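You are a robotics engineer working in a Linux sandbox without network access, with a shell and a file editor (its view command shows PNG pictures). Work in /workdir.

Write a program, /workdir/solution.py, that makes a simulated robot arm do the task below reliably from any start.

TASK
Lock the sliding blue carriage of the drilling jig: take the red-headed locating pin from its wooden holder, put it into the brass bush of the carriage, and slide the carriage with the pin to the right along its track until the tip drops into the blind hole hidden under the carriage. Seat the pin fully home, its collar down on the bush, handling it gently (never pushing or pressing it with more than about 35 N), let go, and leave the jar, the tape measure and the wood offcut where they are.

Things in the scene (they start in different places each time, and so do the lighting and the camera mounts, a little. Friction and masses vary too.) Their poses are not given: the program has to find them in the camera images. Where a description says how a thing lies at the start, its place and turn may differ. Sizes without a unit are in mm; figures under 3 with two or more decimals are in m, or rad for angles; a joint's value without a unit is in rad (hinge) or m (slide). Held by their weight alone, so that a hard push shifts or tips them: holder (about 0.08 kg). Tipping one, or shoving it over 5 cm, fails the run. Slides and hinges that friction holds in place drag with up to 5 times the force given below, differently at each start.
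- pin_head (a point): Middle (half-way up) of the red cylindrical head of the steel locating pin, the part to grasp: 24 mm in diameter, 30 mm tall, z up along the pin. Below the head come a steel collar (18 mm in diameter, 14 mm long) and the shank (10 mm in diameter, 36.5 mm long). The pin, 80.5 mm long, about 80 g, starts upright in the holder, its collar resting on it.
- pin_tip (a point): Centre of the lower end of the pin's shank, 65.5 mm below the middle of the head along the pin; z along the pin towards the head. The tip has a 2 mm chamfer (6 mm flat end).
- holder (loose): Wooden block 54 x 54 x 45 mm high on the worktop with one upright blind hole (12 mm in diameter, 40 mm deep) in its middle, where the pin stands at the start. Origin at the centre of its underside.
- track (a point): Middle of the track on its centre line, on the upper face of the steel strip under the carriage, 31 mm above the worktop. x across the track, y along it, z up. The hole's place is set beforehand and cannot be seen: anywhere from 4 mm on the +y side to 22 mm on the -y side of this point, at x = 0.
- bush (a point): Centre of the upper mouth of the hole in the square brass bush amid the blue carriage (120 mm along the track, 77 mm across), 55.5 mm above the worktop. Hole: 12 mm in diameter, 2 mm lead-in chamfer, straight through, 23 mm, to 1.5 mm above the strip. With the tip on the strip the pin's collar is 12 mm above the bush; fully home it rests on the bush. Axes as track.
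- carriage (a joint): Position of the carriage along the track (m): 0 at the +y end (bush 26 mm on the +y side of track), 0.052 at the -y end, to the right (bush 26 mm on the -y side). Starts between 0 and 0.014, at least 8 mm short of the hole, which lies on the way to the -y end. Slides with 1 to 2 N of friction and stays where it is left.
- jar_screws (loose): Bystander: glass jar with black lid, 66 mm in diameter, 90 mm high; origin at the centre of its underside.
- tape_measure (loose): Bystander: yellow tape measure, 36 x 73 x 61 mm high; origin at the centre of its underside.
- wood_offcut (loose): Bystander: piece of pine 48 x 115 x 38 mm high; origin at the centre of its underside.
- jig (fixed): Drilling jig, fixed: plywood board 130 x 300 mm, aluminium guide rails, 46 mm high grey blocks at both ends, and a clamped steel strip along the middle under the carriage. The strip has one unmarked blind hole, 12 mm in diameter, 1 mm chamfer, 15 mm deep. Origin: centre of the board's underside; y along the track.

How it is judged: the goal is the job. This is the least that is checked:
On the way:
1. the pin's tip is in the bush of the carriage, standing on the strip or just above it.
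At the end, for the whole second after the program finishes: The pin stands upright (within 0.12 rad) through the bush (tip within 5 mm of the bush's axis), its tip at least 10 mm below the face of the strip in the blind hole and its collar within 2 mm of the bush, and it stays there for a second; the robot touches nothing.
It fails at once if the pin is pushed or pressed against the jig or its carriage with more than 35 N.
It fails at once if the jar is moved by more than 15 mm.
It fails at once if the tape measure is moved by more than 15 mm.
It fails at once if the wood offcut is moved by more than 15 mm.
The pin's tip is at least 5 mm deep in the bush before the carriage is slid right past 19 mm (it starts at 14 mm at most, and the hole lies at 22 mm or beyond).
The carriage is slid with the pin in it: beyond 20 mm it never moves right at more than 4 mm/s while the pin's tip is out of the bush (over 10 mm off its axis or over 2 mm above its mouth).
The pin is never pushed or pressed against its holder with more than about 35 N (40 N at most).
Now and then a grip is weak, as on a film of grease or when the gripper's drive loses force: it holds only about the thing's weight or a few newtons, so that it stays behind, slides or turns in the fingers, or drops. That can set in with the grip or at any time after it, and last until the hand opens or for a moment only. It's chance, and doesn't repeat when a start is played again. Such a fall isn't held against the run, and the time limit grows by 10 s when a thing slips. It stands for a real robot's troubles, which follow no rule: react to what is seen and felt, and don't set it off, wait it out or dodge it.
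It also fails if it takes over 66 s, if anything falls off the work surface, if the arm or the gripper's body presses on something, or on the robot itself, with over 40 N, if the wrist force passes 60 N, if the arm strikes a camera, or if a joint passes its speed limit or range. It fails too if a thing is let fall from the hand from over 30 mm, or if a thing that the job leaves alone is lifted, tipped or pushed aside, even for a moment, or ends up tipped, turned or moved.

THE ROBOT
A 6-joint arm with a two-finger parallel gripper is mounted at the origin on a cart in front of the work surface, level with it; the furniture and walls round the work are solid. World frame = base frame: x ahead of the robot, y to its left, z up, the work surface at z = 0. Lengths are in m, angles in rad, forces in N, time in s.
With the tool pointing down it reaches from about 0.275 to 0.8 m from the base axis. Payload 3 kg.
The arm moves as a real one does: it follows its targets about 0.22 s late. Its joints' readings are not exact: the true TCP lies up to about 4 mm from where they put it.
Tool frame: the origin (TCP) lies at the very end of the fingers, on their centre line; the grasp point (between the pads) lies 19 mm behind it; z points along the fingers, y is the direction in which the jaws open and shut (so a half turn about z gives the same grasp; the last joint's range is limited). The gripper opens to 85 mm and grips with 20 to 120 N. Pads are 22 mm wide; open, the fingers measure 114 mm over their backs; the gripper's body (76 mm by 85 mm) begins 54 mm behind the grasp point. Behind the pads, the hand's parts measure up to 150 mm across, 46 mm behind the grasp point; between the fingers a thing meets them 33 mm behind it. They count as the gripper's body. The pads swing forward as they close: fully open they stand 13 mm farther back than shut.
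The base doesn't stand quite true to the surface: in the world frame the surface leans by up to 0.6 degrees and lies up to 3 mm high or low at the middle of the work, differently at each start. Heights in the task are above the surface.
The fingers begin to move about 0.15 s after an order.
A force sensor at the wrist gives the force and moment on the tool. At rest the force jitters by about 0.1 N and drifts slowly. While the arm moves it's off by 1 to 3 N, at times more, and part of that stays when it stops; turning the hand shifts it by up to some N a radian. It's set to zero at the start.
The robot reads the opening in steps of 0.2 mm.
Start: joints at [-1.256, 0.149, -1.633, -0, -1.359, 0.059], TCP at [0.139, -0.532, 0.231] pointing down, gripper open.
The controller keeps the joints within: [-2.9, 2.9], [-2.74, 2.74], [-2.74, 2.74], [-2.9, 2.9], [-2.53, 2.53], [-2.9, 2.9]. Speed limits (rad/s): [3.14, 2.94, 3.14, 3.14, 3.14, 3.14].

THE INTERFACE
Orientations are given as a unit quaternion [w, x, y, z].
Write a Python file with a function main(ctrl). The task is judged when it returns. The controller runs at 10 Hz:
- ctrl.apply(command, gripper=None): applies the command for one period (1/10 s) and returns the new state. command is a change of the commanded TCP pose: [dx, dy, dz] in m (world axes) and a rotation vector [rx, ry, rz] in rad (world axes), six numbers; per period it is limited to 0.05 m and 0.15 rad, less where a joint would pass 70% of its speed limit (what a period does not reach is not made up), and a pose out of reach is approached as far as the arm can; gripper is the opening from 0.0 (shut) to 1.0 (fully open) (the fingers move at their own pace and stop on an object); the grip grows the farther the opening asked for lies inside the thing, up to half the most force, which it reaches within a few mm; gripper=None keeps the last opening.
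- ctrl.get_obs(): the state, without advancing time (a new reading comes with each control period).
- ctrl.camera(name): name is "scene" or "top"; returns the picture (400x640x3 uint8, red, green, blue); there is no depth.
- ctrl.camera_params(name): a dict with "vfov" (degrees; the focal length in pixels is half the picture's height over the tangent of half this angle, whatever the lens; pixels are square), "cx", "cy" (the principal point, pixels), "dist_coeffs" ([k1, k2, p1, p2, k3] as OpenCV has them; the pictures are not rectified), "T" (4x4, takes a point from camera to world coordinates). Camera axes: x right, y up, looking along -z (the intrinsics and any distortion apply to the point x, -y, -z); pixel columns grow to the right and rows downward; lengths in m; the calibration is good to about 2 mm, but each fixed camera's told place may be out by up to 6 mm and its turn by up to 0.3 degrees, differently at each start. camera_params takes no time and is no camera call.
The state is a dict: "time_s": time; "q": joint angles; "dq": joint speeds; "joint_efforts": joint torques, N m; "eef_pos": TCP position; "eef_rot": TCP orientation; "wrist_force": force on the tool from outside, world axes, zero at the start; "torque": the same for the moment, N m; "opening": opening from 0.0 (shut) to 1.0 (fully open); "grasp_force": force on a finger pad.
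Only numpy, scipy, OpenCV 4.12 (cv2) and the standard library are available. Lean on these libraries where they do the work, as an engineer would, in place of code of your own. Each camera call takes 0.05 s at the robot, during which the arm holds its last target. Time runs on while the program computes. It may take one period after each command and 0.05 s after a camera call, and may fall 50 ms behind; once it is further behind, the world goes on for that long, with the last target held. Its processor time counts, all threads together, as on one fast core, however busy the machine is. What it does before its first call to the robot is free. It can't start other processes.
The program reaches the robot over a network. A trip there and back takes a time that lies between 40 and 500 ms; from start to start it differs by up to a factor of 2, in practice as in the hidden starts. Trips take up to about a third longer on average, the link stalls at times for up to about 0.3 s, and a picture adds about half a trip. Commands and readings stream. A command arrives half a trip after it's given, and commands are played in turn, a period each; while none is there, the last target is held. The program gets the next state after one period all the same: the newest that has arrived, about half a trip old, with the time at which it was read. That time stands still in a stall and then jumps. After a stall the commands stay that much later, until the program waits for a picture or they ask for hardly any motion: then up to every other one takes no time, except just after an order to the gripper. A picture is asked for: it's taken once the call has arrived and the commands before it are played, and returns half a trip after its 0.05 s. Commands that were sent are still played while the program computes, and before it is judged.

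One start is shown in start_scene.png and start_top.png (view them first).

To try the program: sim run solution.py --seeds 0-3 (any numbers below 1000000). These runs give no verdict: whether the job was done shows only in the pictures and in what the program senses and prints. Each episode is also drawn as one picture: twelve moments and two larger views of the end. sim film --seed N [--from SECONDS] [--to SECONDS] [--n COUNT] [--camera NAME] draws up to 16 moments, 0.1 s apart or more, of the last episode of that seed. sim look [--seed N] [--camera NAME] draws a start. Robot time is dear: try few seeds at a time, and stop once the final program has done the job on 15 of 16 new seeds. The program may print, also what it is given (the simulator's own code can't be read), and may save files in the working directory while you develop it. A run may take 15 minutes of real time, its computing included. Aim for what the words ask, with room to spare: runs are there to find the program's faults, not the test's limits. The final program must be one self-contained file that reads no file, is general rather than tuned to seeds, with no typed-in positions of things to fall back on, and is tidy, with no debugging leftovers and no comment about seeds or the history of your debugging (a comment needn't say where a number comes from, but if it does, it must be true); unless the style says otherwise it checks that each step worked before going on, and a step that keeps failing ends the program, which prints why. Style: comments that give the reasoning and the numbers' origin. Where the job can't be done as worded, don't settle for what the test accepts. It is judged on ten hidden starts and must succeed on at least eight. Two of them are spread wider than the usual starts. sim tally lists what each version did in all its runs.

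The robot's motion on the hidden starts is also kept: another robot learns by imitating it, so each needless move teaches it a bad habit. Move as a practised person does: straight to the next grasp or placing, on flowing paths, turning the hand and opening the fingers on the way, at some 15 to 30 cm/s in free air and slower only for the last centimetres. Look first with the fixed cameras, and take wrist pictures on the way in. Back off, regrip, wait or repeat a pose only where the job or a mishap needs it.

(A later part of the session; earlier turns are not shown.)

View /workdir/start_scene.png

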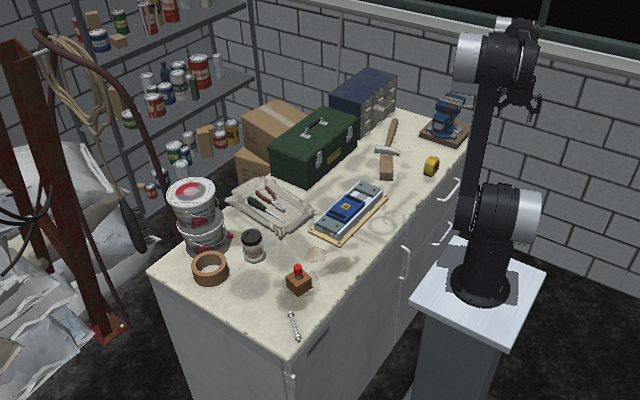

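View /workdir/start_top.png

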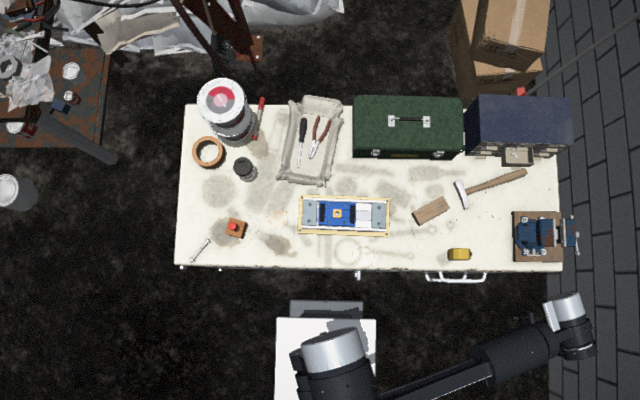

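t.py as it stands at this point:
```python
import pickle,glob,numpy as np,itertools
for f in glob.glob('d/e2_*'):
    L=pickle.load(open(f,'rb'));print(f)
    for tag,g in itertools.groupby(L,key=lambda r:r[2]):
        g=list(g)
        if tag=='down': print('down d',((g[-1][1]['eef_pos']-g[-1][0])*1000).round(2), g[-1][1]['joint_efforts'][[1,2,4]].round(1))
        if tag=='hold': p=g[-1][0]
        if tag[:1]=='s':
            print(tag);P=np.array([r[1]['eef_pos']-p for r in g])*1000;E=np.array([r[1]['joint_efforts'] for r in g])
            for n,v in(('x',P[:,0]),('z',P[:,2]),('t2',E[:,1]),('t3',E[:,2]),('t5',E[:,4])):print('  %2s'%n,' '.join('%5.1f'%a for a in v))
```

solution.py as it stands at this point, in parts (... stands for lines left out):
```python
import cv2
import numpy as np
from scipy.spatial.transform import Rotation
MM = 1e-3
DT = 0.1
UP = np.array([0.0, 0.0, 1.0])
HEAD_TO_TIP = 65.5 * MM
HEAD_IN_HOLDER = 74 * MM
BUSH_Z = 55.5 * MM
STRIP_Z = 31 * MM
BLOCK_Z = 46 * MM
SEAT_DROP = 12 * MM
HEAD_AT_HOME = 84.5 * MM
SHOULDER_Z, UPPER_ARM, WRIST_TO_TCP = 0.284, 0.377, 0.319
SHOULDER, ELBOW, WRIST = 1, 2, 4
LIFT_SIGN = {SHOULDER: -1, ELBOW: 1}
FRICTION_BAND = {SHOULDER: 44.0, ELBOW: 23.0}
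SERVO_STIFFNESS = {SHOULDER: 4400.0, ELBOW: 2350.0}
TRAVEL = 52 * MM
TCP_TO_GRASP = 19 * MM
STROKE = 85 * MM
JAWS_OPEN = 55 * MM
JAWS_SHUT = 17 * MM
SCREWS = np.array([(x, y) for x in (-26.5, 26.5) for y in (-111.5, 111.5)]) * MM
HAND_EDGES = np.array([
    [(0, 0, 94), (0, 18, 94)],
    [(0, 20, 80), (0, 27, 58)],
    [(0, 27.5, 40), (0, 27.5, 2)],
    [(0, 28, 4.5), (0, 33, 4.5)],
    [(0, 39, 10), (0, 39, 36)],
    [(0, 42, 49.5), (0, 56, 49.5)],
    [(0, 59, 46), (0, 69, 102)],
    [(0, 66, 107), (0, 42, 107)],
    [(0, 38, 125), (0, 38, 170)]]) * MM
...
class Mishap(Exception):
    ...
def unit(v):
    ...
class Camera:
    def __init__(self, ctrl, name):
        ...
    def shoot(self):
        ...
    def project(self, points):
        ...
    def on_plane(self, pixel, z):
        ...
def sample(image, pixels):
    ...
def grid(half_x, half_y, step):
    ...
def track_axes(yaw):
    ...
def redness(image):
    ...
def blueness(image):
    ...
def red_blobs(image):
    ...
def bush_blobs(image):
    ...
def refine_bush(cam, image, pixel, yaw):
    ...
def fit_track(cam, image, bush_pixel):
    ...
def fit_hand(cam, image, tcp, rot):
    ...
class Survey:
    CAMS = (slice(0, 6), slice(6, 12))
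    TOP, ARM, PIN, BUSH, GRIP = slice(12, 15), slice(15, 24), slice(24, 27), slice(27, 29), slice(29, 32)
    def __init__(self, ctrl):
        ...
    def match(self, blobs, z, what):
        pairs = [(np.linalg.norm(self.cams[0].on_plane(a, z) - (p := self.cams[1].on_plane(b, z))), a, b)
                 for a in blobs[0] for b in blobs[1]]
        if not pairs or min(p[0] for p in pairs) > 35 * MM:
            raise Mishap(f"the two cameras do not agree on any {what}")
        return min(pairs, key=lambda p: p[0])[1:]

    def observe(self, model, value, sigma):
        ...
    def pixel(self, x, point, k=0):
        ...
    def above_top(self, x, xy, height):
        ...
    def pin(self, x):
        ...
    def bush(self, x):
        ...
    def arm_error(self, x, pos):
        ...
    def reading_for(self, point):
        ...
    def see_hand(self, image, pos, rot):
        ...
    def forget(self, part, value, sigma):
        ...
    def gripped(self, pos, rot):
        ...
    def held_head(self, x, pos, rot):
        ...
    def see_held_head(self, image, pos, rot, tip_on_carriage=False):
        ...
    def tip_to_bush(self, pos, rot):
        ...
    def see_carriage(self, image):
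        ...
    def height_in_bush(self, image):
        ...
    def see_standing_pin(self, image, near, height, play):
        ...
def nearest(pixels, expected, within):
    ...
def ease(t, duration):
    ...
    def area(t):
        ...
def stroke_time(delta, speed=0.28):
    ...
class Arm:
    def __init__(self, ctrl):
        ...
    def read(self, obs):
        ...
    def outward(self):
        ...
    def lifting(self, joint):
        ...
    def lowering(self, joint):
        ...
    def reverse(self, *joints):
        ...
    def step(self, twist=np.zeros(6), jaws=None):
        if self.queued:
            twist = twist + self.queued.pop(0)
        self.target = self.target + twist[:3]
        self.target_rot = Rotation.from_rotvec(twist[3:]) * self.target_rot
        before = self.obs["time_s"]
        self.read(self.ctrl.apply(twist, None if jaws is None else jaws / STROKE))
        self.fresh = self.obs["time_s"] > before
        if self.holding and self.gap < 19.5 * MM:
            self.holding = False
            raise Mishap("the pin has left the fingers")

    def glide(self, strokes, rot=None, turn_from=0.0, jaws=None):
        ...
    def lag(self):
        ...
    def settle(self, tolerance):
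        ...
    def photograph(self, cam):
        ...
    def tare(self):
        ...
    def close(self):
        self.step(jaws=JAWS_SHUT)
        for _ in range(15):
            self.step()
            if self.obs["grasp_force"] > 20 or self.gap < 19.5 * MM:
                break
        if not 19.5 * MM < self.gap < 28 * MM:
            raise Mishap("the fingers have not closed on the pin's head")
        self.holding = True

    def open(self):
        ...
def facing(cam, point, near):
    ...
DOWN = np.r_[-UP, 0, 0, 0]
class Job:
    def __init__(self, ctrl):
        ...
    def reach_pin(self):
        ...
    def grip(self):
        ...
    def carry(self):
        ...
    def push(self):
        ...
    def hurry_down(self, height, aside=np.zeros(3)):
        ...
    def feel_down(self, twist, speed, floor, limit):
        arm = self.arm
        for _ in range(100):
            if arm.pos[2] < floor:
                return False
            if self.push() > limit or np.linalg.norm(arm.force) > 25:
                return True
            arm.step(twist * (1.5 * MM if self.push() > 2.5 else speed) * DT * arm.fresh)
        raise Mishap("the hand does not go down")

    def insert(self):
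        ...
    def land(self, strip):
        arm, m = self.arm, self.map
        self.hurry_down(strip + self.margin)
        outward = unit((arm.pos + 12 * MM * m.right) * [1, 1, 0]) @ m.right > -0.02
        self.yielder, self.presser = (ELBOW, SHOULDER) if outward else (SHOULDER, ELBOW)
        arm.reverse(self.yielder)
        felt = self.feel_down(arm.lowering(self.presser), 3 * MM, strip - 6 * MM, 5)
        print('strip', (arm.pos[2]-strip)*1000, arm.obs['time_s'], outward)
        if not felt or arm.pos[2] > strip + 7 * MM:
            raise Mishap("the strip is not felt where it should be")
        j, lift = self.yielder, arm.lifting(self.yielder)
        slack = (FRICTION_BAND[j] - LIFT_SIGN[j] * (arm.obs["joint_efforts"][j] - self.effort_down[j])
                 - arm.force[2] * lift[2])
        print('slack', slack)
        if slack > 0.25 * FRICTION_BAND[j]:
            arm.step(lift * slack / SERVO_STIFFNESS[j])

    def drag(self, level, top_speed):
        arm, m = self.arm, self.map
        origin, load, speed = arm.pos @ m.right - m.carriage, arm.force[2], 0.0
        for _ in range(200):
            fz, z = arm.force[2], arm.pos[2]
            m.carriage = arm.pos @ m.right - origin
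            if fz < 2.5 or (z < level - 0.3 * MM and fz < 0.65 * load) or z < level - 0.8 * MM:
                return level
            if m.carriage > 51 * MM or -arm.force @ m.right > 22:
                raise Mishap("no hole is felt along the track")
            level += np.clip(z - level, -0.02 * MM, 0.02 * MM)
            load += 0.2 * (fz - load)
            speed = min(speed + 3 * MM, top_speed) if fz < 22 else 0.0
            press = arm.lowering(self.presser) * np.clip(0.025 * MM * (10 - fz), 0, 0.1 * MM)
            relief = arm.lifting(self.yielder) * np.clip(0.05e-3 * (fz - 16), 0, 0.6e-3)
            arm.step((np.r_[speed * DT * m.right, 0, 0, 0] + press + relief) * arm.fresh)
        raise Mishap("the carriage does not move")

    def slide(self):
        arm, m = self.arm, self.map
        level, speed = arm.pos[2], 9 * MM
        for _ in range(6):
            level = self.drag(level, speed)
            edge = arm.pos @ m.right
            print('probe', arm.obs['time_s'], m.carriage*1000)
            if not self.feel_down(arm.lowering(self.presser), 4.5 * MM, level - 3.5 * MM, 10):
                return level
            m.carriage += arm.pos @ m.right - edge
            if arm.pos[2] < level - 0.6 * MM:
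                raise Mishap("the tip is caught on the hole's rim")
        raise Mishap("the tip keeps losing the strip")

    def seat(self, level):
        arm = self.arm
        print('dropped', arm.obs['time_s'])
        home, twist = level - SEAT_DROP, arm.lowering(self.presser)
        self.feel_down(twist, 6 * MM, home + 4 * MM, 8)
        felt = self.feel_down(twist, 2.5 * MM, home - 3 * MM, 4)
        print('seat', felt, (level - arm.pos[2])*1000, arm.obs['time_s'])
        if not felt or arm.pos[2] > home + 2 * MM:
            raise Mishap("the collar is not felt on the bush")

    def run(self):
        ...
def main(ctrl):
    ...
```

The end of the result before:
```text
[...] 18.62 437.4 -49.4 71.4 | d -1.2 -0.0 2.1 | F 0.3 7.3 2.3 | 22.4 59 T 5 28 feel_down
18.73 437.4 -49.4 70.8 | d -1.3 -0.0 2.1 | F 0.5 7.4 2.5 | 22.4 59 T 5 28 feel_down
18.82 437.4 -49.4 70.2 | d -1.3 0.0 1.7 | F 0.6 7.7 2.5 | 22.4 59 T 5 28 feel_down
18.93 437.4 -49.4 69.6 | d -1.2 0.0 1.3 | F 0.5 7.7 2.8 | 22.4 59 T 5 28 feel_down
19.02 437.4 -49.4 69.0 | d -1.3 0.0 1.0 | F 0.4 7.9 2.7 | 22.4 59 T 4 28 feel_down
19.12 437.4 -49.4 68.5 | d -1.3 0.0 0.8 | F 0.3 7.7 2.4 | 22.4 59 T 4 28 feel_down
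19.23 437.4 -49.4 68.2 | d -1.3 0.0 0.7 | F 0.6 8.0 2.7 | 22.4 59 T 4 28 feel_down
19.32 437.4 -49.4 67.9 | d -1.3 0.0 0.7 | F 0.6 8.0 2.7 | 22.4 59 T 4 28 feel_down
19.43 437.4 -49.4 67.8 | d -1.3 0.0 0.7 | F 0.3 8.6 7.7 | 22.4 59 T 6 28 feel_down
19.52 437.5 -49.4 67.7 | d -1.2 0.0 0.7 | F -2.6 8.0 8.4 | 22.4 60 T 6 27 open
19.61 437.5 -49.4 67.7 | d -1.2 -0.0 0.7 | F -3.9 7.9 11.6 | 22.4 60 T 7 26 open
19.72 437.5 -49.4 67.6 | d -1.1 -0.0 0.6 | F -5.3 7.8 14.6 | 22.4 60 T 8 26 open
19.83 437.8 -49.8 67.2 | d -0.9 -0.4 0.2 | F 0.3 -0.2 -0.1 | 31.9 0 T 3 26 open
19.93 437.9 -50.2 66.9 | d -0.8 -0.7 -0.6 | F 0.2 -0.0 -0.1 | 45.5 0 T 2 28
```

```bash
cd /workdir; cat > t.py <<'E'
import solution as S,pickle,glob,numpy as np,cv2
from scipy import ndimage as ni
np.set_printoptions(precision=2, suppress=True, linewidth=200)
class C:
    def __init__(s,D): s.D=D
    def camera_params(s,n): return s.D['par'][n]
def matte(im,p):
    x,y=np.round(p).astype(int);w=im[y-12:y+13,x-12:x+13];red=S.redness(w)
    m=red>.25*w[...,0]+10;l,n=ni.label(m);m=l==l[12,12]
    core=ni.binary_erosion(m);out=~ni.binary_dilation(m,iterations=1,structure=np.ones((3,3)))
    fg,bg=(w[tuple(ni.distance_transform_edt(~k,return_distances=False,return_indices=True))] for k in(core,out))
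    d=fg-bg;dw=d-.7*d.mean(-1,keepdims=True)
    a=np.clip(((w-bg)*dw).sum(-1)/np.maximum((d*dw).sum(-1),1),0,1)
    return np.array(ni.center_of_mass(a))[::-1]+[x-12,y-12],a
rows=[]
for f in sorted(glob.glob('d/r_*.pkl')):
    D=pickle.load(open(f,'rb'));cams=[S.Camera(C(D),n) for n in('scene','top')];P=[p[1].astype('f') for p in D['P']]
    h=S.Survey.match(type('X',(),{'cams':cams}),[S.red_blobs(i) for i in P[:2]],.074,'')
    print(f);row=[]
    for k,im in enumerate(P):
        e=h[k] if k<2 else h[0] if k==2 else cams[0].project(D['P'][k][2]['eef_pos']+[0,0,.019 if k==3 else -.05])
        p=S.nearest(S.red_blobs(im),e,12);q,a=matte(im,p);print(k,p,q-p,a.sum().round(1))
        x,y=np.round(p).astype(int);row+=[cv2.resize(im[y-12:y+13,x-12:x+13,::-1],None,fx=6,fy=6,interpolation=0),cv2.resize(np.dstack([a*255]*3),None,fx=6,fy=6,interpolation=0)]
    rows.append(np.hstack(row+[row[0]*0]*(10-len(row))))
cv2.imwrite('z.png',np.vstack(rows))
E
python3 t.py
```

View /workdir/z.png

```text
d/r_282db.pkl
0 [251.64 267.87] [0.06 0.3 ] 92.6
1 [208.94 202.17] [0.45 0.2 ] 59.7
2 [251.7  268.43] [-0.03 -0.29] 92.2
3 [347.37 181.87] [-0.06 -0.12] 73.5
4 [350.27 192.83] [-0.08 -0.13] 73.2
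d/r_78c86.pkl
0 [252.81 255.16] [0.23 0.21] 87.8
1 [225.47 194.18] [-0.19  0.18] 50.7
2 [252.84 255.18] [0.18 0.17] 87.1
d/r_79caa.pkl
0 [242.8 253.4] [0.23 0.29] 90.0
1 [226.99 185.96] [0.09 0.4 ] 60.6
2 [242.94 253.77] [0.15 0.05] 89.0
3 [320.8  178.19] [-0.   -0.09] 74.3
4 [328.28 187.4 ] [-0.01 -0.09] 70.7
d/r_a1022.pkl
0 [301.59 242.19] [0.01 0.24] 84.7
1 [248.48 208.9 ] [0.16 0.16] 54.7
2 [301.6  242.21] [-0.   0.2] 84.7
3 [360.87 185.23] [-0.08 -0.07] 74.7
4 [361.8  194.71] [-0.05  0.32] 74.0
[ WARN:0@0.779] global loadsave.cpp:1063 imwrite_ Unsupported depth image for selected encoder is fallbacked to CV_8U.
```

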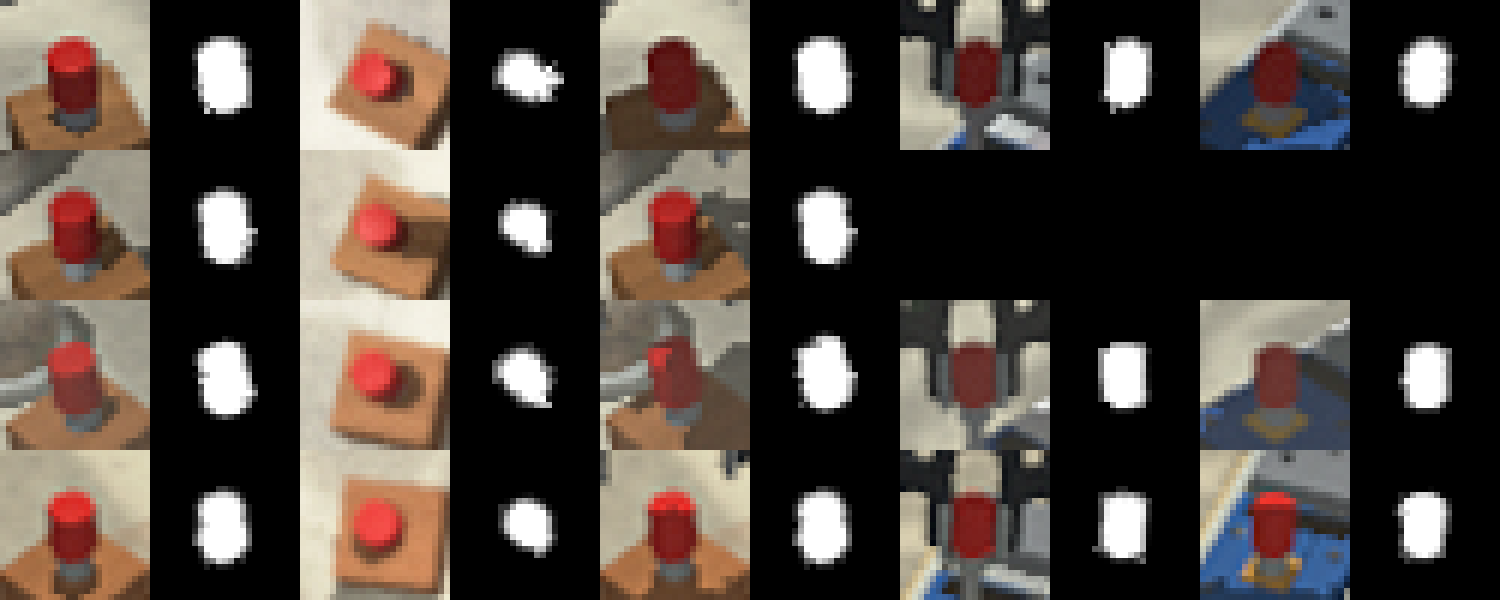

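```bash
cd /workdir; cat > solution.py <<'E'
"""Lock the jig's carriage: pin out of its holder, into the bush, slide until it drops, seat it.

The fixed cameras may each be a centimetre out, while the bush's and the tip's chamfers catch
only 5 mm. So the hand is held with its jaws across the scene camera's line of sight, and
that camera measures the hand against the pin, then the pin against the bush; the errors that
these have in common cancel. The rest is done by feel.
"""
import cv2
import numpy as np
from scipy import ndimage
from scipy.spatial.transform import Rotation

MM = 1e-3
DT = 0.1
UP = np.array([0.0, 0.0, 1.0])
FLAT = np.array([1.0, 1.0, 0.0])
DOWN = np.r_[-UP, 0, 0, 0]              # a twist: straight down, without turning

# From the task's description; heights are above the worktop.
HEAD_TO_TIP = 65.5 * MM
HEAD_IN_HOLDER = 74 * MM                # holder 45 + collar 14 + half the head 15
HEAD_AT_HOME = 84.5 * MM                # bush 55.5 + collar 14 + half the head 15
BUSH_Z = 55.5 * MM
STRIP_Z = 31 * MM
BLOCK_Z = 46 * MM
SEAT_DROP = 12 * MM
TRAVEL = 52 * MM
LATEST_START = 14 * MM                  # carriage position that is surely short of the hole
TCP_TO_GRASP = 19 * MM
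STROKE = 85 * MM

JAWS_OPEN = 55 * MM                     # 15 mm to spare on either side of the 24 mm head
JAWS_SHUT = 17 * MM                     # far enough inside the head for the full grip
JAWS_EMPTY = 19.5 * MM                  # the gripped head reads about 22.5 mm

# Measured in the pictures: the four screws on the jig's end blocks, from the track's middle.
SCREWS = np.array([(x, y) for x in (-26.5, 26.5) for y in (-111.5, 111.5)]) * MM
# Measured in the pictures: one half of the hand's outline at JAWS_OPEN, seen from obliquely
# above. Each edge is two points (away from the camera, sideways, up) from the TCP.
HAND_EDGES = np.array([
    [(-30, 0, 94), (-30, 18, 94)],      # palm
    [(-13, 20, 80), (-13, 27, 58)],     # inner link
    [(0, 27.5, 40), (0, 27.5, 2)],      # pad
    [(-11, 28, 4.5), (-11, 33, 4.5)],   # fingertip
    [(0, 39, 10), (0, 39, 36)],         # back of the finger
    [(-9, 42, 49.5), (-9, 56, 49.5)],   # heel of the finger
    [(0, 59, 46), (0, 69, 102)],        # outer link
    [(9, 66, 107), (9, 42, 107)],       # knuckle
    [(0, 38, 125), (0, 38, 170)],       # body
]) * MM

# The arm's geometry and servos, fitted to its own joint, pose and torque readings.
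SHOULDER, ELBOW, WRIST = 1, 2, 4
SHOULDER_Z, UPPER_ARM, WRIST_TO_TCP = 0.284, 0.377, 0.319
LIFT_SIGN = {SHOULDER: -1, ELBOW: 1}                 # sign of the torque that raises the hand
FRICTION_BAND = {SHOULDER: 44.0, ELBOW: 23.0}        # N m from sinking to rising
SERVO_STIFFNESS = {SHOULDER: 4400.0, ELBOW: 2350.0}  # N m / rad, while in contact


class Mishap(Exception):
    """A step did not work; taking stock and trying again may help."""


class Hopeless(Exception):
    """The job cannot be carried on."""


def unit(v):
    return v / np.linalg.norm(v)


# ---------------------------------------------------------------- pictures

class Camera:
    def __init__(self, ctrl, name):
        self.ctrl, self.name = ctrl, name
        p = ctrl.camera_params(name)
        f = 200 / np.tan(np.radians(p["vfov"]) / 2)     # the picture is 400 pixels high
        self.K = np.array([[f, 0, p["cx"]], [0, f, p["cy"]], [0, 0, 1.0]])
        self.dist = np.asarray(p["dist_coeffs"], float)
        T = np.asarray(p["T"], float)
        self.R, self.pos = T[:3, :3] * [1, -1, -1], T[:3, 3]    # in OpenCV's camera axes

    def shoot(self):
        return self.ctrl.camera(self.name).astype(np.float32)

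    def project(self, points):
        local = ((points - self.pos) @ self.R).reshape(-1, 3)
        pixels = cv2.projectPoints(local, np.zeros(3), np.zeros(3), self.K, self.dist)[0]
        return pixels.reshape(*np.shape(points)[:-1], 2)

    def on_plane(self, pixel, z):
        xy = cv2.undistortPoints(np.array([[pixel]], float), self.K, self.dist).ravel()
        ray = self.R @ [*xy, 1]
        return self.pos + ray * (z - self.pos[2]) / ray[2]


def sample(image, pixels):
    """A one-channel image's values at an array of pixel positions."""
    rows = pixels.reshape(-1, pixels.shape[-2], 2).astype(np.float32)
    values = cv2.remap(image, rows, None, cv2.INTER_LINEAR, borderMode=cv2.BORDER_REPLICATE)
    return values.reshape(pixels.shape[:-1])


def grid(half_x, half_y, step):
    xs, ys = (np.arange(-round(h / step), round(h / step) + 1) * step for h in (half_x, half_y))
    return np.stack(np.meshgrid(xs, ys, indexing="ij"), -1)


def track_axes(yaw):
    return Rotation.from_euler("z", yaw).as_matrix()[:, :2].T


def redness(image):
    """High on the pin's head. The last term cancels orange things such as the holder."""
    r, g, b = np.moveaxis(image, -1, 0)
    return r - g - 1.6 * np.abs(g - b)


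def blueness(image):
    return image[..., 2] - image[..., 0]


def red_blobs(image, top_face=False):
    """Sub-pixel centres of the red things of about the head's size (some 50 to 90 pixels)."""
    mask = (redness(image) > 0.25 * image[..., 0] + 10).astype(np.uint8)
    count, labels, stats, _ = cv2.connectedComponentsWithStats(mask)
    found = []
    for i in range(1, count):
        x, y, w, h, area = stats[i]
        if not 15 <= area <= 160 or max(w, h) > 20 or min(x, y) < 3:
            continue
        box = np.s_[y - 3:y + h + 3, x - 3:x + w + 3]
        patch, blob = image[box], labels[box] == i
        core, outside = ndimage.binary_erosion(blob), ~ndimage.binary_dilation(blob, np.ones((3, 3)))
        if not core.any():
            continue
        if top_face:
            # From above the head's side is a dim sliver, so only the bright face is weighed.
            red = redness(patch)
            cover = np.clip(red / np.median(red[core]) - 0.35, 0, 0.4) * ~outside
        else:
            # Unmix each rim pixel between its nearest inside and outside colours, by hue more
            # than by brightness: light and shadow on the head then leave its centre alone.
            inner, outer = (patch[tuple(ndimage.distance_transform_edt(~m, return_indices=True)[1])]
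                            for m in (core, outside))
            change = inner - outer
            hue = change - 0.7 * change.mean(-1, keepdims=True)
            cover = np.clip(((patch - outer) * hue).sum(-1) / np.maximum((change * hue).sum(-1), 1), 0, 1)
        found.append(np.array(ndimage.center_of_mass(cover))[::-1] + [x - 3, y - 3])
    return found


def nearest(pixels, expected, within):
    close = [p for p in pixels if np.linalg.norm(p - expected) < within]
    return min(close, key=lambda p: np.linalg.norm(p - expected), default=None)


def bush_blobs(image):
    """Centres of the small yellow patches that have blue all round them."""
    blue = (blueness(image) > 0.15 * image[..., 2] + 8).astype(np.uint8)
    brass = (-blueness(image) > 0.2 * image[..., 0] + 8).astype(np.uint8)
    count, _, stats, centres = cv2.connectedComponentsWithStats(brass)
    angles = np.linspace(0, 2 * np.pi, 24, endpoint=False)
    ring = np.c_[9 * np.cos(angles), 7.5 * np.sin(angles)]      # some 25 mm from the centre
    return [centres[i] for i in range(1, count)
            if 15 <= stats[i, cv2.CC_STAT_AREA] <= 200 and sample(blue, centres[i] + ring).mean() > 0.55]


def refine_bush(cam, image, pixel, yaw):
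    """Centre of what is not blue in a window a little larger than the 28 mm brass square."""
    offsets = grid(19 * MM, 19 * MM, MM) @ track_axes(yaw)
    centre, blue = cam.on_plane(pixel, BUSH_Z), blueness(image)
    for _ in range(4):
        patch = sample(blue, cam.project(centre + offsets))
        low, high = np.percentile(patch, [15, 85])
        cover = np.clip((high - patch) / (high - low) - 0.1, 0, 0.4)    # the grey hole counts in full
        centre = centre + np.average(offsets.reshape(-1, 3), axis=0, weights=cover.ravel())
    return cam.project(centre)


def fit_track(cam, image, bush_pixel):
    """The track's turn and the carriage's position, from the dark screws round the bush."""
    grey = np.log(image.mean(-1) + 20)
    dots = cv2.GaussianBlur(grey, (0, 0), 2.0) - cv2.GaussianBlur(grey, (0, 0), 0.8)
    bush = cam.on_plane(bush_pixel, BUSH_Z) + (BLOCK_Z - BUSH_Z) * UP
    yaw, middle = 0.0, np.array([0, (LATEST_START - TRAVEL) / 2])
    for turns, shifts in ((np.arange(-60, 60.1, 0.75), grid(0, 14 * MM, MM)),
                          (np.arange(-1, 1.01, 0.1), grid(2 * MM, 2 * MM, 0.4 * MM))):
        yaws, middles = yaw + np.radians(turns), middle + shifts.reshape(-1, 2)
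        screws = np.array([bush + (middles[:, None] + SCREWS) @ track_axes(a) for a in yaws])
        darkness = sample(dots, cam.project(screws))
        score = darkness.mean(-1) + darkness.min(-1)
        i, j = np.unravel_index(score.argmax(), score.shape)
        yaw, middle = yaws[i], middles[j]
    if darkness[i, j].min() < 0.04:     # a screw scores about 0.2
        raise Mishap("the jig's screws are not seen")
    return yaw, TRAVEL / 2 + middle[1]


def fit_hand(cam, image, tcp):
    """The TCP's pixel, by sliding the dark hand's outline over the picture; None if unsure."""
    away = unit((tcp - cam.pos) * FLAT)
    axes = np.array([away, np.cross(away, UP), UP])
    points, normals = [], []
    for side in (1, -1):
        for a, b in cam.project(tcp + HAND_EDGES * [1, side, 1] @ axes):
            n = max(3, round(np.linalg.norm(b - a)))
            points.append(np.linspace(a, b, n))
            normals.append(np.tile(side * unit(b - a)[::-1] * [-1, 1], (n, 1)))
    points, reach = np.vstack(points), 0.8 * np.vstack(normals)
    grey = cv2.GaussianBlur(np.minimum(image.mean(-1), 150), (0, 0), 0.6)
    shift = np.zeros(2)
    for half, step in ((9, 0.5), (0.6, 0.1)):
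        shifts = shift + grid(half, half, step).reshape(-1, 1, 2)
        contrast = sample(grey, shifts + points + reach) - sample(grey, shifts + points - reach)
        best = contrast.mean(-1).argmax()
        shift = shifts[best, 0]
    return cam.project(tcp) + shift if (contrast[best] > 8).mean() > 0.5 else None


class Survey:
    """Where things are: a Kalman filter that also estimates the cameras' and the arm's errors."""

    CAMS = slice(0, 6), slice(6, 12)    # shift and turn of each camera
    TOP = slice(12, 15)                 # the worktop's height and two slopes
    ARM = slice(15, 24)                 # true TCP less its reading: offset and slopes per axis
    PIN = slice(24, 27)                 # the head where it was last seen out of the hand
    BUSH = slice(27, 29)                # the bush at the start
    SLIP = slice(29, 32)                # how far the head has moved in the fingers

    def __init__(self, ctrl):
        self.cams = self.scene, self.top = Camera(ctrl, "scene"), Camera(ctrl, "top")
        images = [cam.shoot() for cam in self.cams]
        face = 14 * MM * UP             # the face seen from above is half a head higher
        heads = self.match(red_blobs(images[0]), red_blobs(images[1], True), HEAD_IN_HOLDER, "pin")
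        bushes = self.match(bush_blobs(images[0]), bush_blobs(images[1]), BUSH_Z, "bush")
        self.yaw, self.carriage_start = fit_track(self.top, images[1], bushes[1])
        bushes = [refine_bush(*args, self.yaw) for args in zip(self.cams, images, bushes)]
        self.carriage, self.right = self.carriage_start, -track_axes(self.yaw)[1]
        self.first_image, self.first_bush = images[0], self.scene.on_plane(bushes[0], BUSH_Z)
        self.grasp = None

        pin, bush = self.top.on_plane(heads[1], HEAD_IN_HOLDER), self.top.on_plane(bushes[1], BUSH_Z)
        self.middle = (pin + bush)[:2] / 2
        self.x = np.r_[np.zeros(24), pin, bush[:2], np.zeros(3)]
        # Standard deviations: about half the bounds that the task gives for these errors.
        camera = [3 * MM] * 3 + [0.0026] * 3
        self.P = np.diag(np.square(camera * 2 + [2 * MM, 0.005, 0.005] + [1.8 * MM, 0.004, 0.004] * 3
                                   + [30 * MM, 30 * MM, 0.3 * MM] + [30 * MM] * 2 + [0.0] * 3))
        for k in (0, 1):
            self.observe(lambda x: self.pixel(x, self.pin(x) + k * face, k), heads[k], 0.3)
            self.observe(lambda x: self.pixel(x, self.bush(x), k), bushes[k], 0.3)
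        self.holder = self.x[self.PIN].copy()

    def match(self, in_scene, in_top, z, what):
        """Of all look-alikes, the pair of pixels whose rays meet best at the known height."""
        pairs = [(np.linalg.norm(self.scene.on_plane(a, z) - self.top.on_plane(b, z)), a, b)
                 for a in in_scene for b in in_top]
        miss, *pixels = min(pairs, key=lambda p: p[0], default=(np.inf,))
        print('match', what, miss*1000, end=' ')  # DEBUG
        if miss > 35 * MM:
            raise Mishap(f"the two cameras do not agree on any {what}")
        return pixels

    def observe(self, model, value, sigma):
        predicted = np.atleast_1d(model(self.x))
        H = np.array([model(self.x + d) - predicted for d in 1e-5 * np.eye(len(self.x))]).T / 1e-5
        S = H @ self.P @ H.T + np.eye(len(predicted)) * np.square(sigma)
        gain = self.P @ H.T @ np.linalg.inv(S)
        print('i', np.round(value - predicted, 2), end=' ')  # DEBUG
        self.x = self.x + gain @ (value - predicted)
        self.P = self.P - gain @ S @ gain.T

    def forget(self, part, value, sigma):
        self.x[part] = value
        self.P[part, :] = self.P[:, part] = 0
        self.P[part, part] = np.diag(np.square(sigma))

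    # What a state x predicts.

    def pixel(self, x, point, k=0):
        cam, error = self.cams[k], x[self.CAMS[k]]
        return cam.project(point + error[:3] + np.cross(error[3:], point - cam.pos))

    def above_worktop(self, x, xy, height):
        return np.array([*xy, height + x[self.TOP] @ [1, *(xy - self.middle)]])

    def pin(self, x):
        return self.above_worktop(x, x[self.PIN][:2], x[self.PIN][2])

    def bush(self, x):
        slid = (self.carriage - self.carriage_start) * self.right[:2]
        return self.above_worktop(x, x[self.BUSH] + slid, BUSH_Z)

    def true_tcp(self, x, reading):
        return reading + x[self.ARM].reshape(3, 3) @ [1, *(reading[:2] - self.middle)]

    def held_head(self, x, pos, rot):
        pos0, rot0 = self.grasp         # closing centres the head along the tool's y axis only
        in_hand = rot0.inv().apply(self.pin(x) - self.true_tcp(x, pos0)) * [1, 0, 1]
        return self.true_tcp(x, pos) + rot.apply(in_hand) + x[self.SLIP]

    # Best estimates, in terms of the arm's readings.

    def pin_reading(self):
        pin = self.pin(self.x)
        return 2 * pin - self.true_tcp(self.x, pin)

    def tip_to_bush(self, pos, rot):
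        return self.bush(self.x) - self.held_head(self.x, pos, rot) + HEAD_TO_TIP * UP

    # What later pictures and events add.

    def gripped(self, pos, rot):
        self.grasp = pos, rot
        self.forget(self.SLIP, 0, [0.4 * MM] * 3)

    def see_hand(self, image, pos):
        pixel = fit_hand(self.scene, image, pos)
        if pixel is None:
            print("The hand's outline is unclear; going by the cameras' calibration.")
        else:
            self.observe(lambda x: self.pixel(x, self.true_tcp(x, pos)), pixel, [0.25, 0.45])

    def see_held_head(self, image, pos, rot, tip_on_bush=False):
        """Update the head's place in the hand; returns how far it has slid along the fingers."""
        def model(x):
            return self.pixel(x, self.held_head(x, pos, rot))

        pixel = nearest(red_blobs(image), model(self.x), 14)
        if pixel is None:
            print("The head is not seen in the hand; going by where it was gripped.")
            return 0.0
        # Up to 1.5 pixels is explained by the filter's own spread; more means a slip.
        if tip_on_bush or np.linalg.norm(pixel - model(self.x)) > 1.5:
            self.P[self.SLIP, self.SLIP] += np.diag(np.square([2 * MM, 2 * MM, 15 * MM]))
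        if tip_on_bush:                 # touch gives the height, so the picture gives the depth
            self.observe(lambda x: self.held_head(x, pos, rot)[2] - self.bush(x)[2], HEAD_TO_TIP - MM, MM)
        self.observe(model, pixel, 0.3)
        return abs(self.x[self.SLIP][2])

    def see_carriage(self, image):
        """Find the carriage along the track by its near half, which the hand does not hide."""
        def tint(im):
            return blueness(im) / (im[..., 0] + im[..., 2] + 40)

        patch = self.first_bush + (grid(28 * MM, 26 * MM, 2 * MM) + [0, 31 * MM]) @ track_axes(self.yaw)
        places = np.arange(-2 * MM, TRAVEL + 2 * MM, 0.5 * MM)
        shifts = np.outer(places - self.carriage_start, self.right)[:, None, None]
        before = sample(tint(self.first_image), self.scene.project(patch))
        now = sample(tint(image), self.scene.project(patch + shifts))
        score = [np.corrcoef(before.ravel(), view.ravel())[0, 1] for view in now]
        print('carriage %.1f %.1f %.2f' % (self.carriage*1000, places[np.argmax(score)]*1000, max(score)))  # DEBUG
        if max(score) > 0.6:
            self.carriage = places[np.argmax(score)]

    def see_pin_in_bush(self, image):
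        """How far above home the pin stands in the bush; None if it is not there."""
        self.see_carriage(image)
        home = self.bush(self.x) + (HEAD_AT_HOME - BUSH_Z) * UP
        low, high = self.pixel(self.x, home), self.pixel(self.x, home + SEAT_DROP * UP)
        pixel = nearest(red_blobs(image), (low + high) / 2, 5)  # a loose pin may lean by 2 pixels
        if pixel is None:
            return None
        height = SEAT_DROP * (pixel - low) @ (high - low) / np.sum((high - low) ** 2)
        print('in bush %.1f' % (height*1000))  # DEBUG
        self.forget(self.PIN, [*home[:2], HEAD_AT_HOME + SEAT_DROP], [30 * MM, 30 * MM, 3 * MM])
        self.observe(lambda x: (self.pin(x) - self.bush(x))[:2], np.zeros(2), 2 * MM)
        self.observe(lambda x: self.pixel(x, self.pin(x)), pixel, 0.3)
        return height

    def see_pin_in_holder(self, image):
        expected = self.pixel(self.x, self.above_worktop(self.x, self.holder[:2], HEAD_IN_HOLDER))
        pixel = nearest(red_blobs(image), expected, 5)          # the holder may have shifted
        if pixel is not None:
            self.forget(self.PIN, self.holder, [30 * MM, 30 * MM, 0.3 * MM])
            self.observe(lambda x: self.pixel(x, self.pin(x)), pixel, 0.3)
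            self.holder = self.x[self.PIN].copy()
        return pixel is not None


# ---------------------------------------------------------------- motion

def ease(t, duration):
    """Share of a stroke that is done at time t: smooth ramps, and a steady speed between them."""
    ramp = min(0.8, duration / 2)

    def ramped(s):
        u = np.clip(s / ramp, 0, 1)
        return ramp * (u ** 3 - u ** 4 / 2) + max(s - ramp, 0)

    t = np.clip(t, 0, duration)
    return (ramped(t) - ramped(t - duration + ramp)) / (duration - ramp)


def stroke_time(delta):
    """Long strokes cruise at 28 cm/s; short ones are all ramp and stay below that."""
    cruise = np.linalg.norm(delta) / 0.28
    return cruise + 0.8 if cruise > 0.8 else max(0.4, 1.6 * (cruise / 0.8) ** 0.4)


class Arm:
    """Keeps the commanded pose and the latest readings.

    Shoulder and elbow have heavy friction. In free air their servos overcome it within a
    second of a reversal, but above about 5 N of contact force they act as plain springs, and
    a reversing joint stands still for 10 mrad while the other one presses on: some 25 N more
    on the pin. So neither joint is asked to reverse while the pin is loaded.
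    """

    def __init__(self, ctrl):
        self.ctrl = ctrl
        self.bias = np.zeros(3)
        self.read(ctrl.get_obs())
        self.target, self.target_rot = self.pos.copy(), self.rot
        self.sag = np.zeros(3)          # reading less target, at rest
        self.fresh = True               # False while the link stalls
        self.holding = False
        self.queued = []

    def read(self, obs):
        self.obs = obs
        self.pos = np.array(obs["eef_pos"])
        self.rot = Rotation.from_quat(np.roll(obs["eef_rot"], -1))
        self.force = np.array(obs["wrist_force"]) - self.bias
        self.gap = obs["opening"] * STROKE

    def tare(self):
        self.bias, self.force = self.bias + self.force, np.zeros(3)

    def lag(self):
        return self.pos - self.sag - self.target

    def push(self):
        """Upward force beyond what rubbing on the bush's wall explains (friction about 0.5)."""
        return self.force[2] - 0.5 * np.linalg.norm(self.force[:2])

    def check_grip(self):
        if self.obs["grasp_force"] < 20:        # a sound grip reads about 60 N
            raise Mishap("the grip has gone weak")

    def step(self, twist=np.zeros(6), jaws=None):
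        if self.queued:
            twist = twist + self.queued.pop(0)
        self.target = self.target + twist[:3]
        self.target_rot = Rotation.from_rotvec(twist[3:]) * self.target_rot
        before = self.obs["time_s"]
        self.read(self.ctrl.apply(twist, None if jaws is None else jaws / STROKE))
        self.fresh = self.obs["time_s"] > before
        if self.holding and self.gap < JAWS_EMPTY:
            self.holding = False
            raise Mishap("the pin has left the fingers")

    def glide(self, strokes, rot=None, turn_from=0.0, jaws=None, watch=None):
        """One flowing move out of overlapping strokes (displacement, start time, duration)."""
        total = max(start + duration for _, start, duration in strokes)
        turn = np.zeros(3) if rot is None else (rot * self.target_rot.inv()).as_rotvec()
        strokes = [(np.r_[delta, 0, 0, 0], *timing) for delta, *timing in strokes]
        strokes.append((np.r_[0, 0, 0, turn], turn_from, total - turn_from))
        for t in np.arange(0, total - 1e-6, DT):
            self.step(sum(twist * (ease(t + DT - start, duration) - ease(t - start, duration))
                          for twist, start, duration in strokes), jaws if t == 0 else None)
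            if watch:
                watch()

    def settle(self, tolerance):
        for _ in range(15):
            if np.linalg.norm(self.lag()) < tolerance and not self.queued:
                return
            self.step()

    def photograph(self, cam):
        self.settle(5 * MM)             # the rest dies away while the call is on its way
        image = cam.shoot()
        self.read(self.ctrl.get_obs())
        return image

    def close(self):
        self.step(jaws=JAWS_SHUT)
        for _ in range(15):
            if self.obs["grasp_force"] > 30 or self.gap < JAWS_EMPTY:
                break
            self.step()
        if not JAWS_EMPTY < self.gap < 28 * MM:
            raise Mishap("the fingers have not closed on the pin's head")
        self.holding = True

    def open(self):
        self.holding = False
        self.step(jaws=JAWS_OPEN)
        for _ in range(15):
            if self.gap > 27 * MM:
                return
            self.step()
        raise Mishap("the fingers do not open")

    def lifting(self, joint):
        """The twist per radian of one pitch joint alone, in the sense that raises the hand."""
        out, bend = unit(self.pos * FLAT), self.obs["q"][SHOULDER]
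        pivot = {SHOULDER: SHOULDER_Z * UP,
                 ELBOW: SHOULDER_Z * UP + UPPER_ARM * (np.sin(bend) * out + np.cos(bend) * UP),
                 WRIST: self.pos - self.rot.apply([0, 0, WRIST_TO_TCP])}[joint]
        axis = np.cross(out, UP)
        return np.r_[np.cross(axis, self.pos - pivot), axis]

    def lowering(self, joint):
        """The twist per metre that lowers the shank straight down by one joint and the wrist.

        It tilts the pin by less than 2 mrad per mm, well within its play in the bush.
        """
        twists = np.array([self.lifting(joint), self.lifting(WRIST)])
        shank = twists[:, :3] + np.cross(twists[:, 3:], -35 * MM * UP)
        return np.linalg.solve([shank @ unit(self.pos * FLAT), shank @ UP], [0, -1]) @ twists

    def reverse(self, *joints):
        """Lead these joints upward for 0.3 s, which takes up their friction but hardly moves them.

        In free air a reversal was measured to need about 2 mrad s of servo error.
        """
        twist = sum(self.lifting(joint) for joint in joints)
        self.queued = [6.8e-3 * twist, 0, 0, -5.6e-3 * twist]

    def hurry_down(self, height, aside=np.zeros(3)):
        """Go down to where contact becomes possible, putting a sideways offset right early on."""
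        speed = 0.0
        while (room := self.target[2] + self.sag[2] - height) > 0.3 * MM and self.push() < 3.5:
            speed = min(speed + 1.5 * MM, 5 * MM, max(0.55 * room, 0.4 * MM), room)
            aside = 0.5 * aside
            self.step(speed * DOWN + np.r_[aside, 0, 0, 0])

    def feel_down(self, twist, speed, floor, limit):
        """Go down until the push passes the limit (True) or the TCP passes the floor (False).

        A reaction takes about 0.4 s and the arm gives 10 to 17 N per mm, so each mm/s adds
        some 5 N to the limit: hence the low speeds, and no motion on stale readings.
        """
        for _ in range(120):
            if self.pos[2] < floor:
                return False
            if self.push() > limit or np.linalg.norm(self.force) > 25:
                return True
            self.step(twist * (1.5 * MM if self.push() > 2.5 else speed) * DT * self.fresh)
        raise Mishap("the hand does not go down")


# ---------------------------------------------------------------- the job

class Job:
    """Each stage returns the next one; a Mishap leads to take_stock."""

    def __init__(self, ctrl):
        self.survey = self.first_look(ctrl)
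        self.arm = Arm(ctrl)
        self.in_bush = False            # whether the pin's tip has gone into the bush
        self.slip = 0.0                 # how far the pin has slid along the fingers
        self.strip = None               # the TCP's height with the tip on the strip
        self.effort_down = None         # the joint torques while sinking freely
        self.yielder = self.presser = None

    @staticmethod
    def first_look(ctrl):
        for _ in range(3):
            try:
                return Survey(ctrl)
            except Mishap as why:
                print(f"Looking again: {why}.")
        raise Hopeless("the pin and the jig are not found in the pictures")

    def run(self):
        stage, mishaps = self.reach, 0
        while stage:
            try:
                print('[%s %.1f]' % (stage.__name__, self.arm.obs['time_s']), end=' ')  # DEBUG
                stage = stage()
            except Mishap as why:
                mishaps += 1
                if mishaps > 5:
                    raise Hopeless(f"too many mishaps, the last one: {why}") from why
                print(f"Recovering: {why}.")
                stage = self.take_stock

    def facing(self, point):
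        """Pointing down, the jaws across the scene camera's line of sight, by the least turn."""
        side = unit(np.cross(UP, point - self.survey.scene.pos))
        side *= np.copysign(1, side @ self.arm.target_rot.apply([0, 1, 0]))
        return Rotation.from_matrix(np.column_stack([np.cross(side, -UP), side, -UP]))

    def hover_over_pin(self):
        return self.survey.pin_reading() + 36 * MM * UP     # fingertips 21 mm above the head

    def reach(self):
        """Swing over to the pin; leading with x keeps the path well away from the base."""
        arm, survey = self.arm, self.survey
        hover = self.hover_over_pin()
        delta = hover - arm.target
        T = stroke_time(delta)
        arm.glide([(delta * [1, 0, 0], 0, 0.8 * T), (delta * [0, 1, 0], 0, T), (delta * UP, 0.3 * T, 0.7 * T)],
                  self.facing(hover), jaws=JAWS_OPEN)
        survey.see_hand(arm.photograph(survey.scene), arm.pos)
        arm.sag = arm.lag() * UP
        return self.grip

    def grip(self):
        arm, survey = self.arm, self.survey
        goal = survey.pin_reading() - TCP_TO_GRASP * UP
        if np.linalg.norm((goal - arm.target) * FLAT) > 15 * MM:    # coming back after a mishap
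            delta = self.hover_over_pin() - arm.target
            rise = max(delta[2], 0) * UP
            start = 0.6 if rise.any() else 0.0
            arm.glide([(rise, 0, 0.9), (delta - rise, start, stroke_time(delta))], self.facing(goal))
        delta = goal - arm.target - arm.sag
        T = stroke_time(delta)
        arm.tare()

        def watch():
            if np.linalg.norm(arm.force) > 15:
                arm.glide([(np.r_[0, 0, arm.lag()[2] + 20 * MM], 0, 0.4)])
                raise Mishap("the fingers have met something on the way down")

        arm.glide([(delta * FLAT, 0, 0.6 * T), (delta * UP, 0, T)], self.facing(goal), watch=watch)
        arm.settle(8 * MM)              # the rest is done before the fingers meet the head
        if delta[2] < -15 * MM:
            self.effort_down = np.array(arm.obs["joint_efforts"])
        arm.close()
        survey.gripped(arm.pos, arm.rot)
        self.slip = 0.0
        return self.resume if self.in_bush else self.carry

    def carry(self):
        """Draw the pin straight out, arc over at more than the jar's height, stop above the bush."""
        arm, survey = self.arm, self.survey
        hover = survey.bush(survey.x) + 50 * MM * UP
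        rot = self.facing(hover)
        hover += survey.tip_to_bush(hover, rot) + 28 * MM * UP  # room for a pin that has slid down
        lift, start_z = 100 * MM * UP, arm.target[2]
        delta = hover - arm.target - lift
        T = stroke_time(delta)

        def watch():
            # While the shank is deep in the holder a weak grip is best renewed at once.
            # Later the bush is the nearest safe place for the pin.
            if arm.target[2] < start_z + 25 * MM:
                arm.check_grip()

        arm.reverse(SHOULDER, ELBOW)    # so that both start together and the pin rises straight
        arm.glide([(lift, 0, 1.3), (delta * FLAT, 0.7, T), (delta * UP, T - 0.3, 0.9)], rot, 0.7, watch=watch)
        self.slip = survey.see_held_head(arm.photograph(survey.scene), arm.pos, arm.rot)
        arm.tare()
        return self.insert

    def margin(self):
        """How far above a face to slow down; heights are good to about 1.5 mm unless the pin slid."""
        return 3 * MM if self.slip < 2 * MM else 6 * MM

    def insert(self):
        """Lower the tip through the bush's mouth; the wrist gives enough for the chamfers to guide it."""
        arm, survey = self.arm, self.survey
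        for attempt in range(4):
            delta = survey.tip_to_bush(arm.pos, arm.rot)
            mouth = arm.pos[2] + delta[2]
            print('delta', np.round(delta*1000, 1), end=' ')  # DEBUG
            arm.hurry_down(mouth + self.margin(), (delta + arm.lag()) * FLAT)
            arm.feel_down(DOWN, 4.5 * MM, mouth + MM, 12)
            if attempt == 0:
                self.effort_down = np.array(arm.obs["joint_efforts"])
            if not arm.feel_down(DOWN, 4.5 * MM, mouth - self.margin() - MM, 12):
                self.in_bush, self.strip = True, mouth - (BUSH_Z - STRIP_Z)
                arm.hurry_down(self.strip + self.margin())
                return self.land
            print("The tip has missed the bush's mouth; aiming again.")
            self.slip = survey.see_held_head(arm.photograph(survey.scene), arm.pos, arm.rot, tip_on_bush=True)
            arm.reverse(SHOULDER, ELBOW)
            arm.glide([(10 * MM * UP, 0, 0.5)])
            arm.settle(2 * MM)
        raise Hopeless("the tip does not go into the bush")

    def land(self):
        """Set the tip on the strip with the joints already going the ways the slide needs.

        Along a track that leads outward the elbow rises while the shoulder sinks; inward it is
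        the other way round. The sinking joint presses, the rising one yields, and together
        they make a soft spring.
        """
        arm, survey = self.arm, self.survey
        outward = unit((arm.pos + 12 * MM * survey.right) * FLAT) @ survey.right > -0.02
        self.yielder, self.presser = (ELBOW, SHOULDER) if outward else (SHOULDER, ELBOW)
        if self.friction_left() > 0.5 * FRICTION_BAND[self.yielder]:
            arm.reverse(self.yielder)
        felt = arm.feel_down(arm.lowering(self.presser), 3 * MM, self.strip - 6 * MM, 4)
        print('strip %.1f lat %.1f out %d' % ((arm.pos[2]-self.strip)*1000, np.hypot(*arm.force[:2]), outward), end=' ')  # DEBUG
        if not felt or arm.pos[2] > self.strip + 7 * MM:
            raise Mishap("the strip is not felt where it should be")
        if self.slip > 6 * MM:
            raise Mishap("the pin has slid too far in the fingers for dragging")
        # If the pin rubbed in the bush, the servo was a plain spring and the joint has not
        # reversed; its torque tells how much more lead it needs.
        while arm.queued:
            arm.step()
        left = self.friction_left()
        print('left %.0f' % left, end=' ')  # DEBUG
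        if left > 0.25 * FRICTION_BAND[self.yielder]:
            arm.step(arm.lifting(self.yielder) * left / SERVO_STIFFNESS[self.yielder])
        return self.slide

    def friction_left(self):
        """The torque that the yielding joint still lacks to begin rising."""
        arm, joint = self.arm, self.yielder
        gained = LIFT_SIGN[joint] * (arm.obs["joint_efforts"][joint] - self.effort_down[joint])
        band = FRICTION_BAND[joint]
        return min(band, band - gained - arm.force[2] * arm.lifting(joint)[2])

    def drag(self):
        """Pull the carriage to the right, pressing with 10 to 16 N, until the tip loses the strip.

        The tip's flat end loses its footing 4 mm before the hole's centre (mouth 7 mm, flat
        3 mm in radius). At 9 mm/s the arm runs on by about that much after the order to stop.
        """
        arm, survey = self.arm, self.survey
        origin, load, speed = arm.pos @ survey.right - survey.carriage, arm.force[2], 0.0
        for _ in range(200):
            arm.check_grip()
            fz, sunk = arm.force[2], self.strip - arm.pos[2]
            survey.carriage = arm.pos @ survey.right - origin
            # Friction on the bush's wall may keep up to half the load, so sinking counts too.
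            if fz < 2.5 or (sunk > 0.3 * MM and fz < 0.65 * load) or sunk > 0.8 * MM:
                return
            if survey.carriage > TRAVEL - MM or -arm.force @ survey.right > 22:
                raise Mishap("no hole is felt along the track")
            self.strip -= np.clip(sunk, -0.02 * MM, 0.02 * MM)      # follow the strip's slight lean
            load += 0.2 * (fz - load)
            speed = min(speed + 3 * MM, 9 * MM) if fz < 24 else 0.0
            press = arm.lowering(self.presser) * np.clip(0.025 * MM * (10 - fz), 0, 0.1 * MM)
            relief = arm.lifting(self.yielder) * np.clip(5e-5 * (fz - 16), 0, 6e-4)
            arm.step((np.r_[speed * DT * survey.right, 0, 0, 0] + press + relief) * arm.fresh)
        raise Mishap("the carriage does not move")

    def slide(self):
        arm, survey = self.arm, self.survey
        self.strip = arm.pos[2]
        for _ in range(6):
            self.drag()
            edge = arm.pos @ survey.right
            print('probe %.1f at %.1f' % (survey.carriage*1000, arm.obs['time_s']), end=' ')  # DEBUG
            # The two chamfers together are 3 mm deep; below that the shank is in the hole.
            blocked = arm.feel_down(arm.lowering(self.presser), 4.5 * MM, self.strip - 3.5 * MM, 10)
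            survey.carriage += arm.pos @ survey.right - edge
            if not blocked:
                return self.seat
            if arm.pos[2] < self.strip - 0.6 * MM:
                raise Mishap("the tip is caught on the hole's rim")
        raise Mishap("the tip keeps losing the strip")

    def seat(self):
        arm = self.arm
        home, twist = self.strip - SEAT_DROP, arm.lowering(self.presser)
        arm.feel_down(twist, 6 * MM, home + 4 * MM, 8)
        felt = arm.feel_down(twist, 2.5 * MM, home - 3 * MM, 4)
        print('depth %.1f F' % ((self.strip - arm.pos[2])*1000), np.round(arm.force, 1), end=' ')  # DEBUG
        if not felt or arm.pos[2] > home + 1.5 * MM:
            raise Mishap("the collar is not felt on the bush")
        arm.open()
        return self.withdraw

    def withdraw(self):
        """Lift the hand clear and check that the head stands at its home height, not 12 mm higher."""
        arm, survey = self.arm, self.survey
        arm.glide([(70 * MM * UP, 0, 1.0)])
        height = survey.see_pin_in_bush(arm.photograph(survey.scene))
        if height is None or height > SEAT_DROP / 2:
            raise Mishap("the pin is not seen at home")
        print("The pin is home and the carriage is locked.")
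        return None

    def take_stock(self):
        """Let go, find the pin, and take it afresh: opening the hand also ends a weak grip.

        A mishap with the pin in hand only arises with the shank in the holder or the bush.
        """
        arm, survey = self.arm, self.survey
        arm.open()
        arm.step()
        arm.step()
        image = arm.photograph(survey.scene)
        height = survey.see_pin_in_bush(image)
        self.in_bush = height is not None
        if self.in_bush:
            at_home = height < SEAT_DROP / 3 and survey.carriage > LATEST_START + 5 * MM
            return self.withdraw if at_home else self.grip
        if survey.see_pin_in_holder(image):
            return self.grip
        raise Hopeless("the pin stands neither in the bush nor in its holder")

    def resume(self):
        """Go on from a new grip in the bush, first backing up over ground where the hole may lie."""
        arm, survey = self.arm, self.survey
        self.strip = arm.pos[2]
        restart = LATEST_START if survey.carriage > TRAVEL - 6 * MM else max(LATEST_START, survey.carriage - 7 * MM)
        back = survey.carriage - restart
        if back > 4 * MM:
            arm.reverse(SHOULDER, ELBOW)
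            # 2 mm more than the carriage is to move, for the pin's play in the bush.
            arm.glide([(8 * MM * UP, 0, 0.5), (-(back + 2 * MM) * survey.right, 0.6, 0.5 + back / 0.03)])
            arm.settle(3 * MM)
            survey.carriage = restart - 2 * MM
        return self.land


def main(ctrl):
    try:
        Job(ctrl).run()
    except Hopeless as why:
        print(f"Stopped: {why}.")
E
cat > t.py <<'E'
import solution as S,pickle,glob,numpy as np,cv2,time
np.set_printoptions(precision=2, suppress=True, linewidth=200)
class C:
    def __init__(s,D): s.D=D
    def camera_params(s,n): return s.D['par'][n]
    def camera(s,n): return s.D['P'][n=='top'][1]
for f in sorted(glob.glob('d/r_*.pkl')):
    D=pickle.load(open(f,'rb'));t=time.time();m=S.Survey(C(D));t1=time.time();print(np.degrees(m.yaw),m.carriage,m.x[m.TOP]*1000)
    m.see_hand(D['P'][2][1].astype('f'),D['P'][2][2]['eef_pos']);t2=time.time()
    m.see_pin_in_bush(D['P'][-1][1].astype('f'));print(' times %.3f %.3f %.3f'%(t1-t,t2-t1,time.time()-t2))
for i in range(1,24):
    im=cv2.imread('pics/look_%d.png'%i)[...,::-1].astype('f');print((len(S.bush_blobs(im)),len(S.red_blobs(im))),end='')
E
python3 t.py
```

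```text
match pin 4.452682797007413 match bush 7.406592814391243 i [-1.6   0.25] i [-2.    0.77] i [2.01 1.58] i [ 0.1 -0.6] 2.55 0.012 [-0.25  0.05  0.52]
i [ 0.09 -1.84] carriage 12.0 31.5 0.96
in bush 2.1
i [0. 0.] i [0.1  2.38]  times 0.102 0.027 0.088
match pin 13.28825381826753 match bush 19.064734165793322 i [2.03 2.86] i [0.45 3.89] i [ 2.29 -2.69] i [ 1.7  -1.03] -11.9 0.0049999999999999975 [-0.64  0.56  4.41]
i [-1.37  0.02] carriage 5.0 5.0 1.00
 times 0.075 0.024 0.061
match pin 14.521649500587072 match bush 15.185081618613163 i [4.79 0.68] i [3.27 1.74] i [-0.61 -3.08] i [ 0.98 -1.22] -13.950000000000001 0.007599999999999999 [-0.17  0.43  3.21]
i [ 0.79 -0.36] carriage 7.6 37.5 0.94
in bush 0.7
i [0. 0.] i [0.48 2.67]  times 0.076 0.030 0.083
match pin 4.8487926138735515 match bush 4.896398862524407 i [-0.71 -1.05] i [-1.41 -0.31] i [0.03 1.8 ] i [ 0.46 -0.35] 12.55 0.014399999999999998 [0.15 0.23 1.43]
i [-0.7   0.94] carriage 14.4 30.0 0.98
in bush 2.2
i [0. 0.] i [-0.21  2.35]  times 0.093 0.028 0.089
(1, 23)(1, 8)(1, 7)(1, 8)(1, 16)(1, 6)(1, 19)(1, 5)(1, 31)(1, 4)(1, 17)(1, 8)(1, 17)(1, 8)(1, 23)(1, 7)(1, 16)(1, 8)(1, 25)(1, 6)(1, 14)(1, 5)(1, 21)
```

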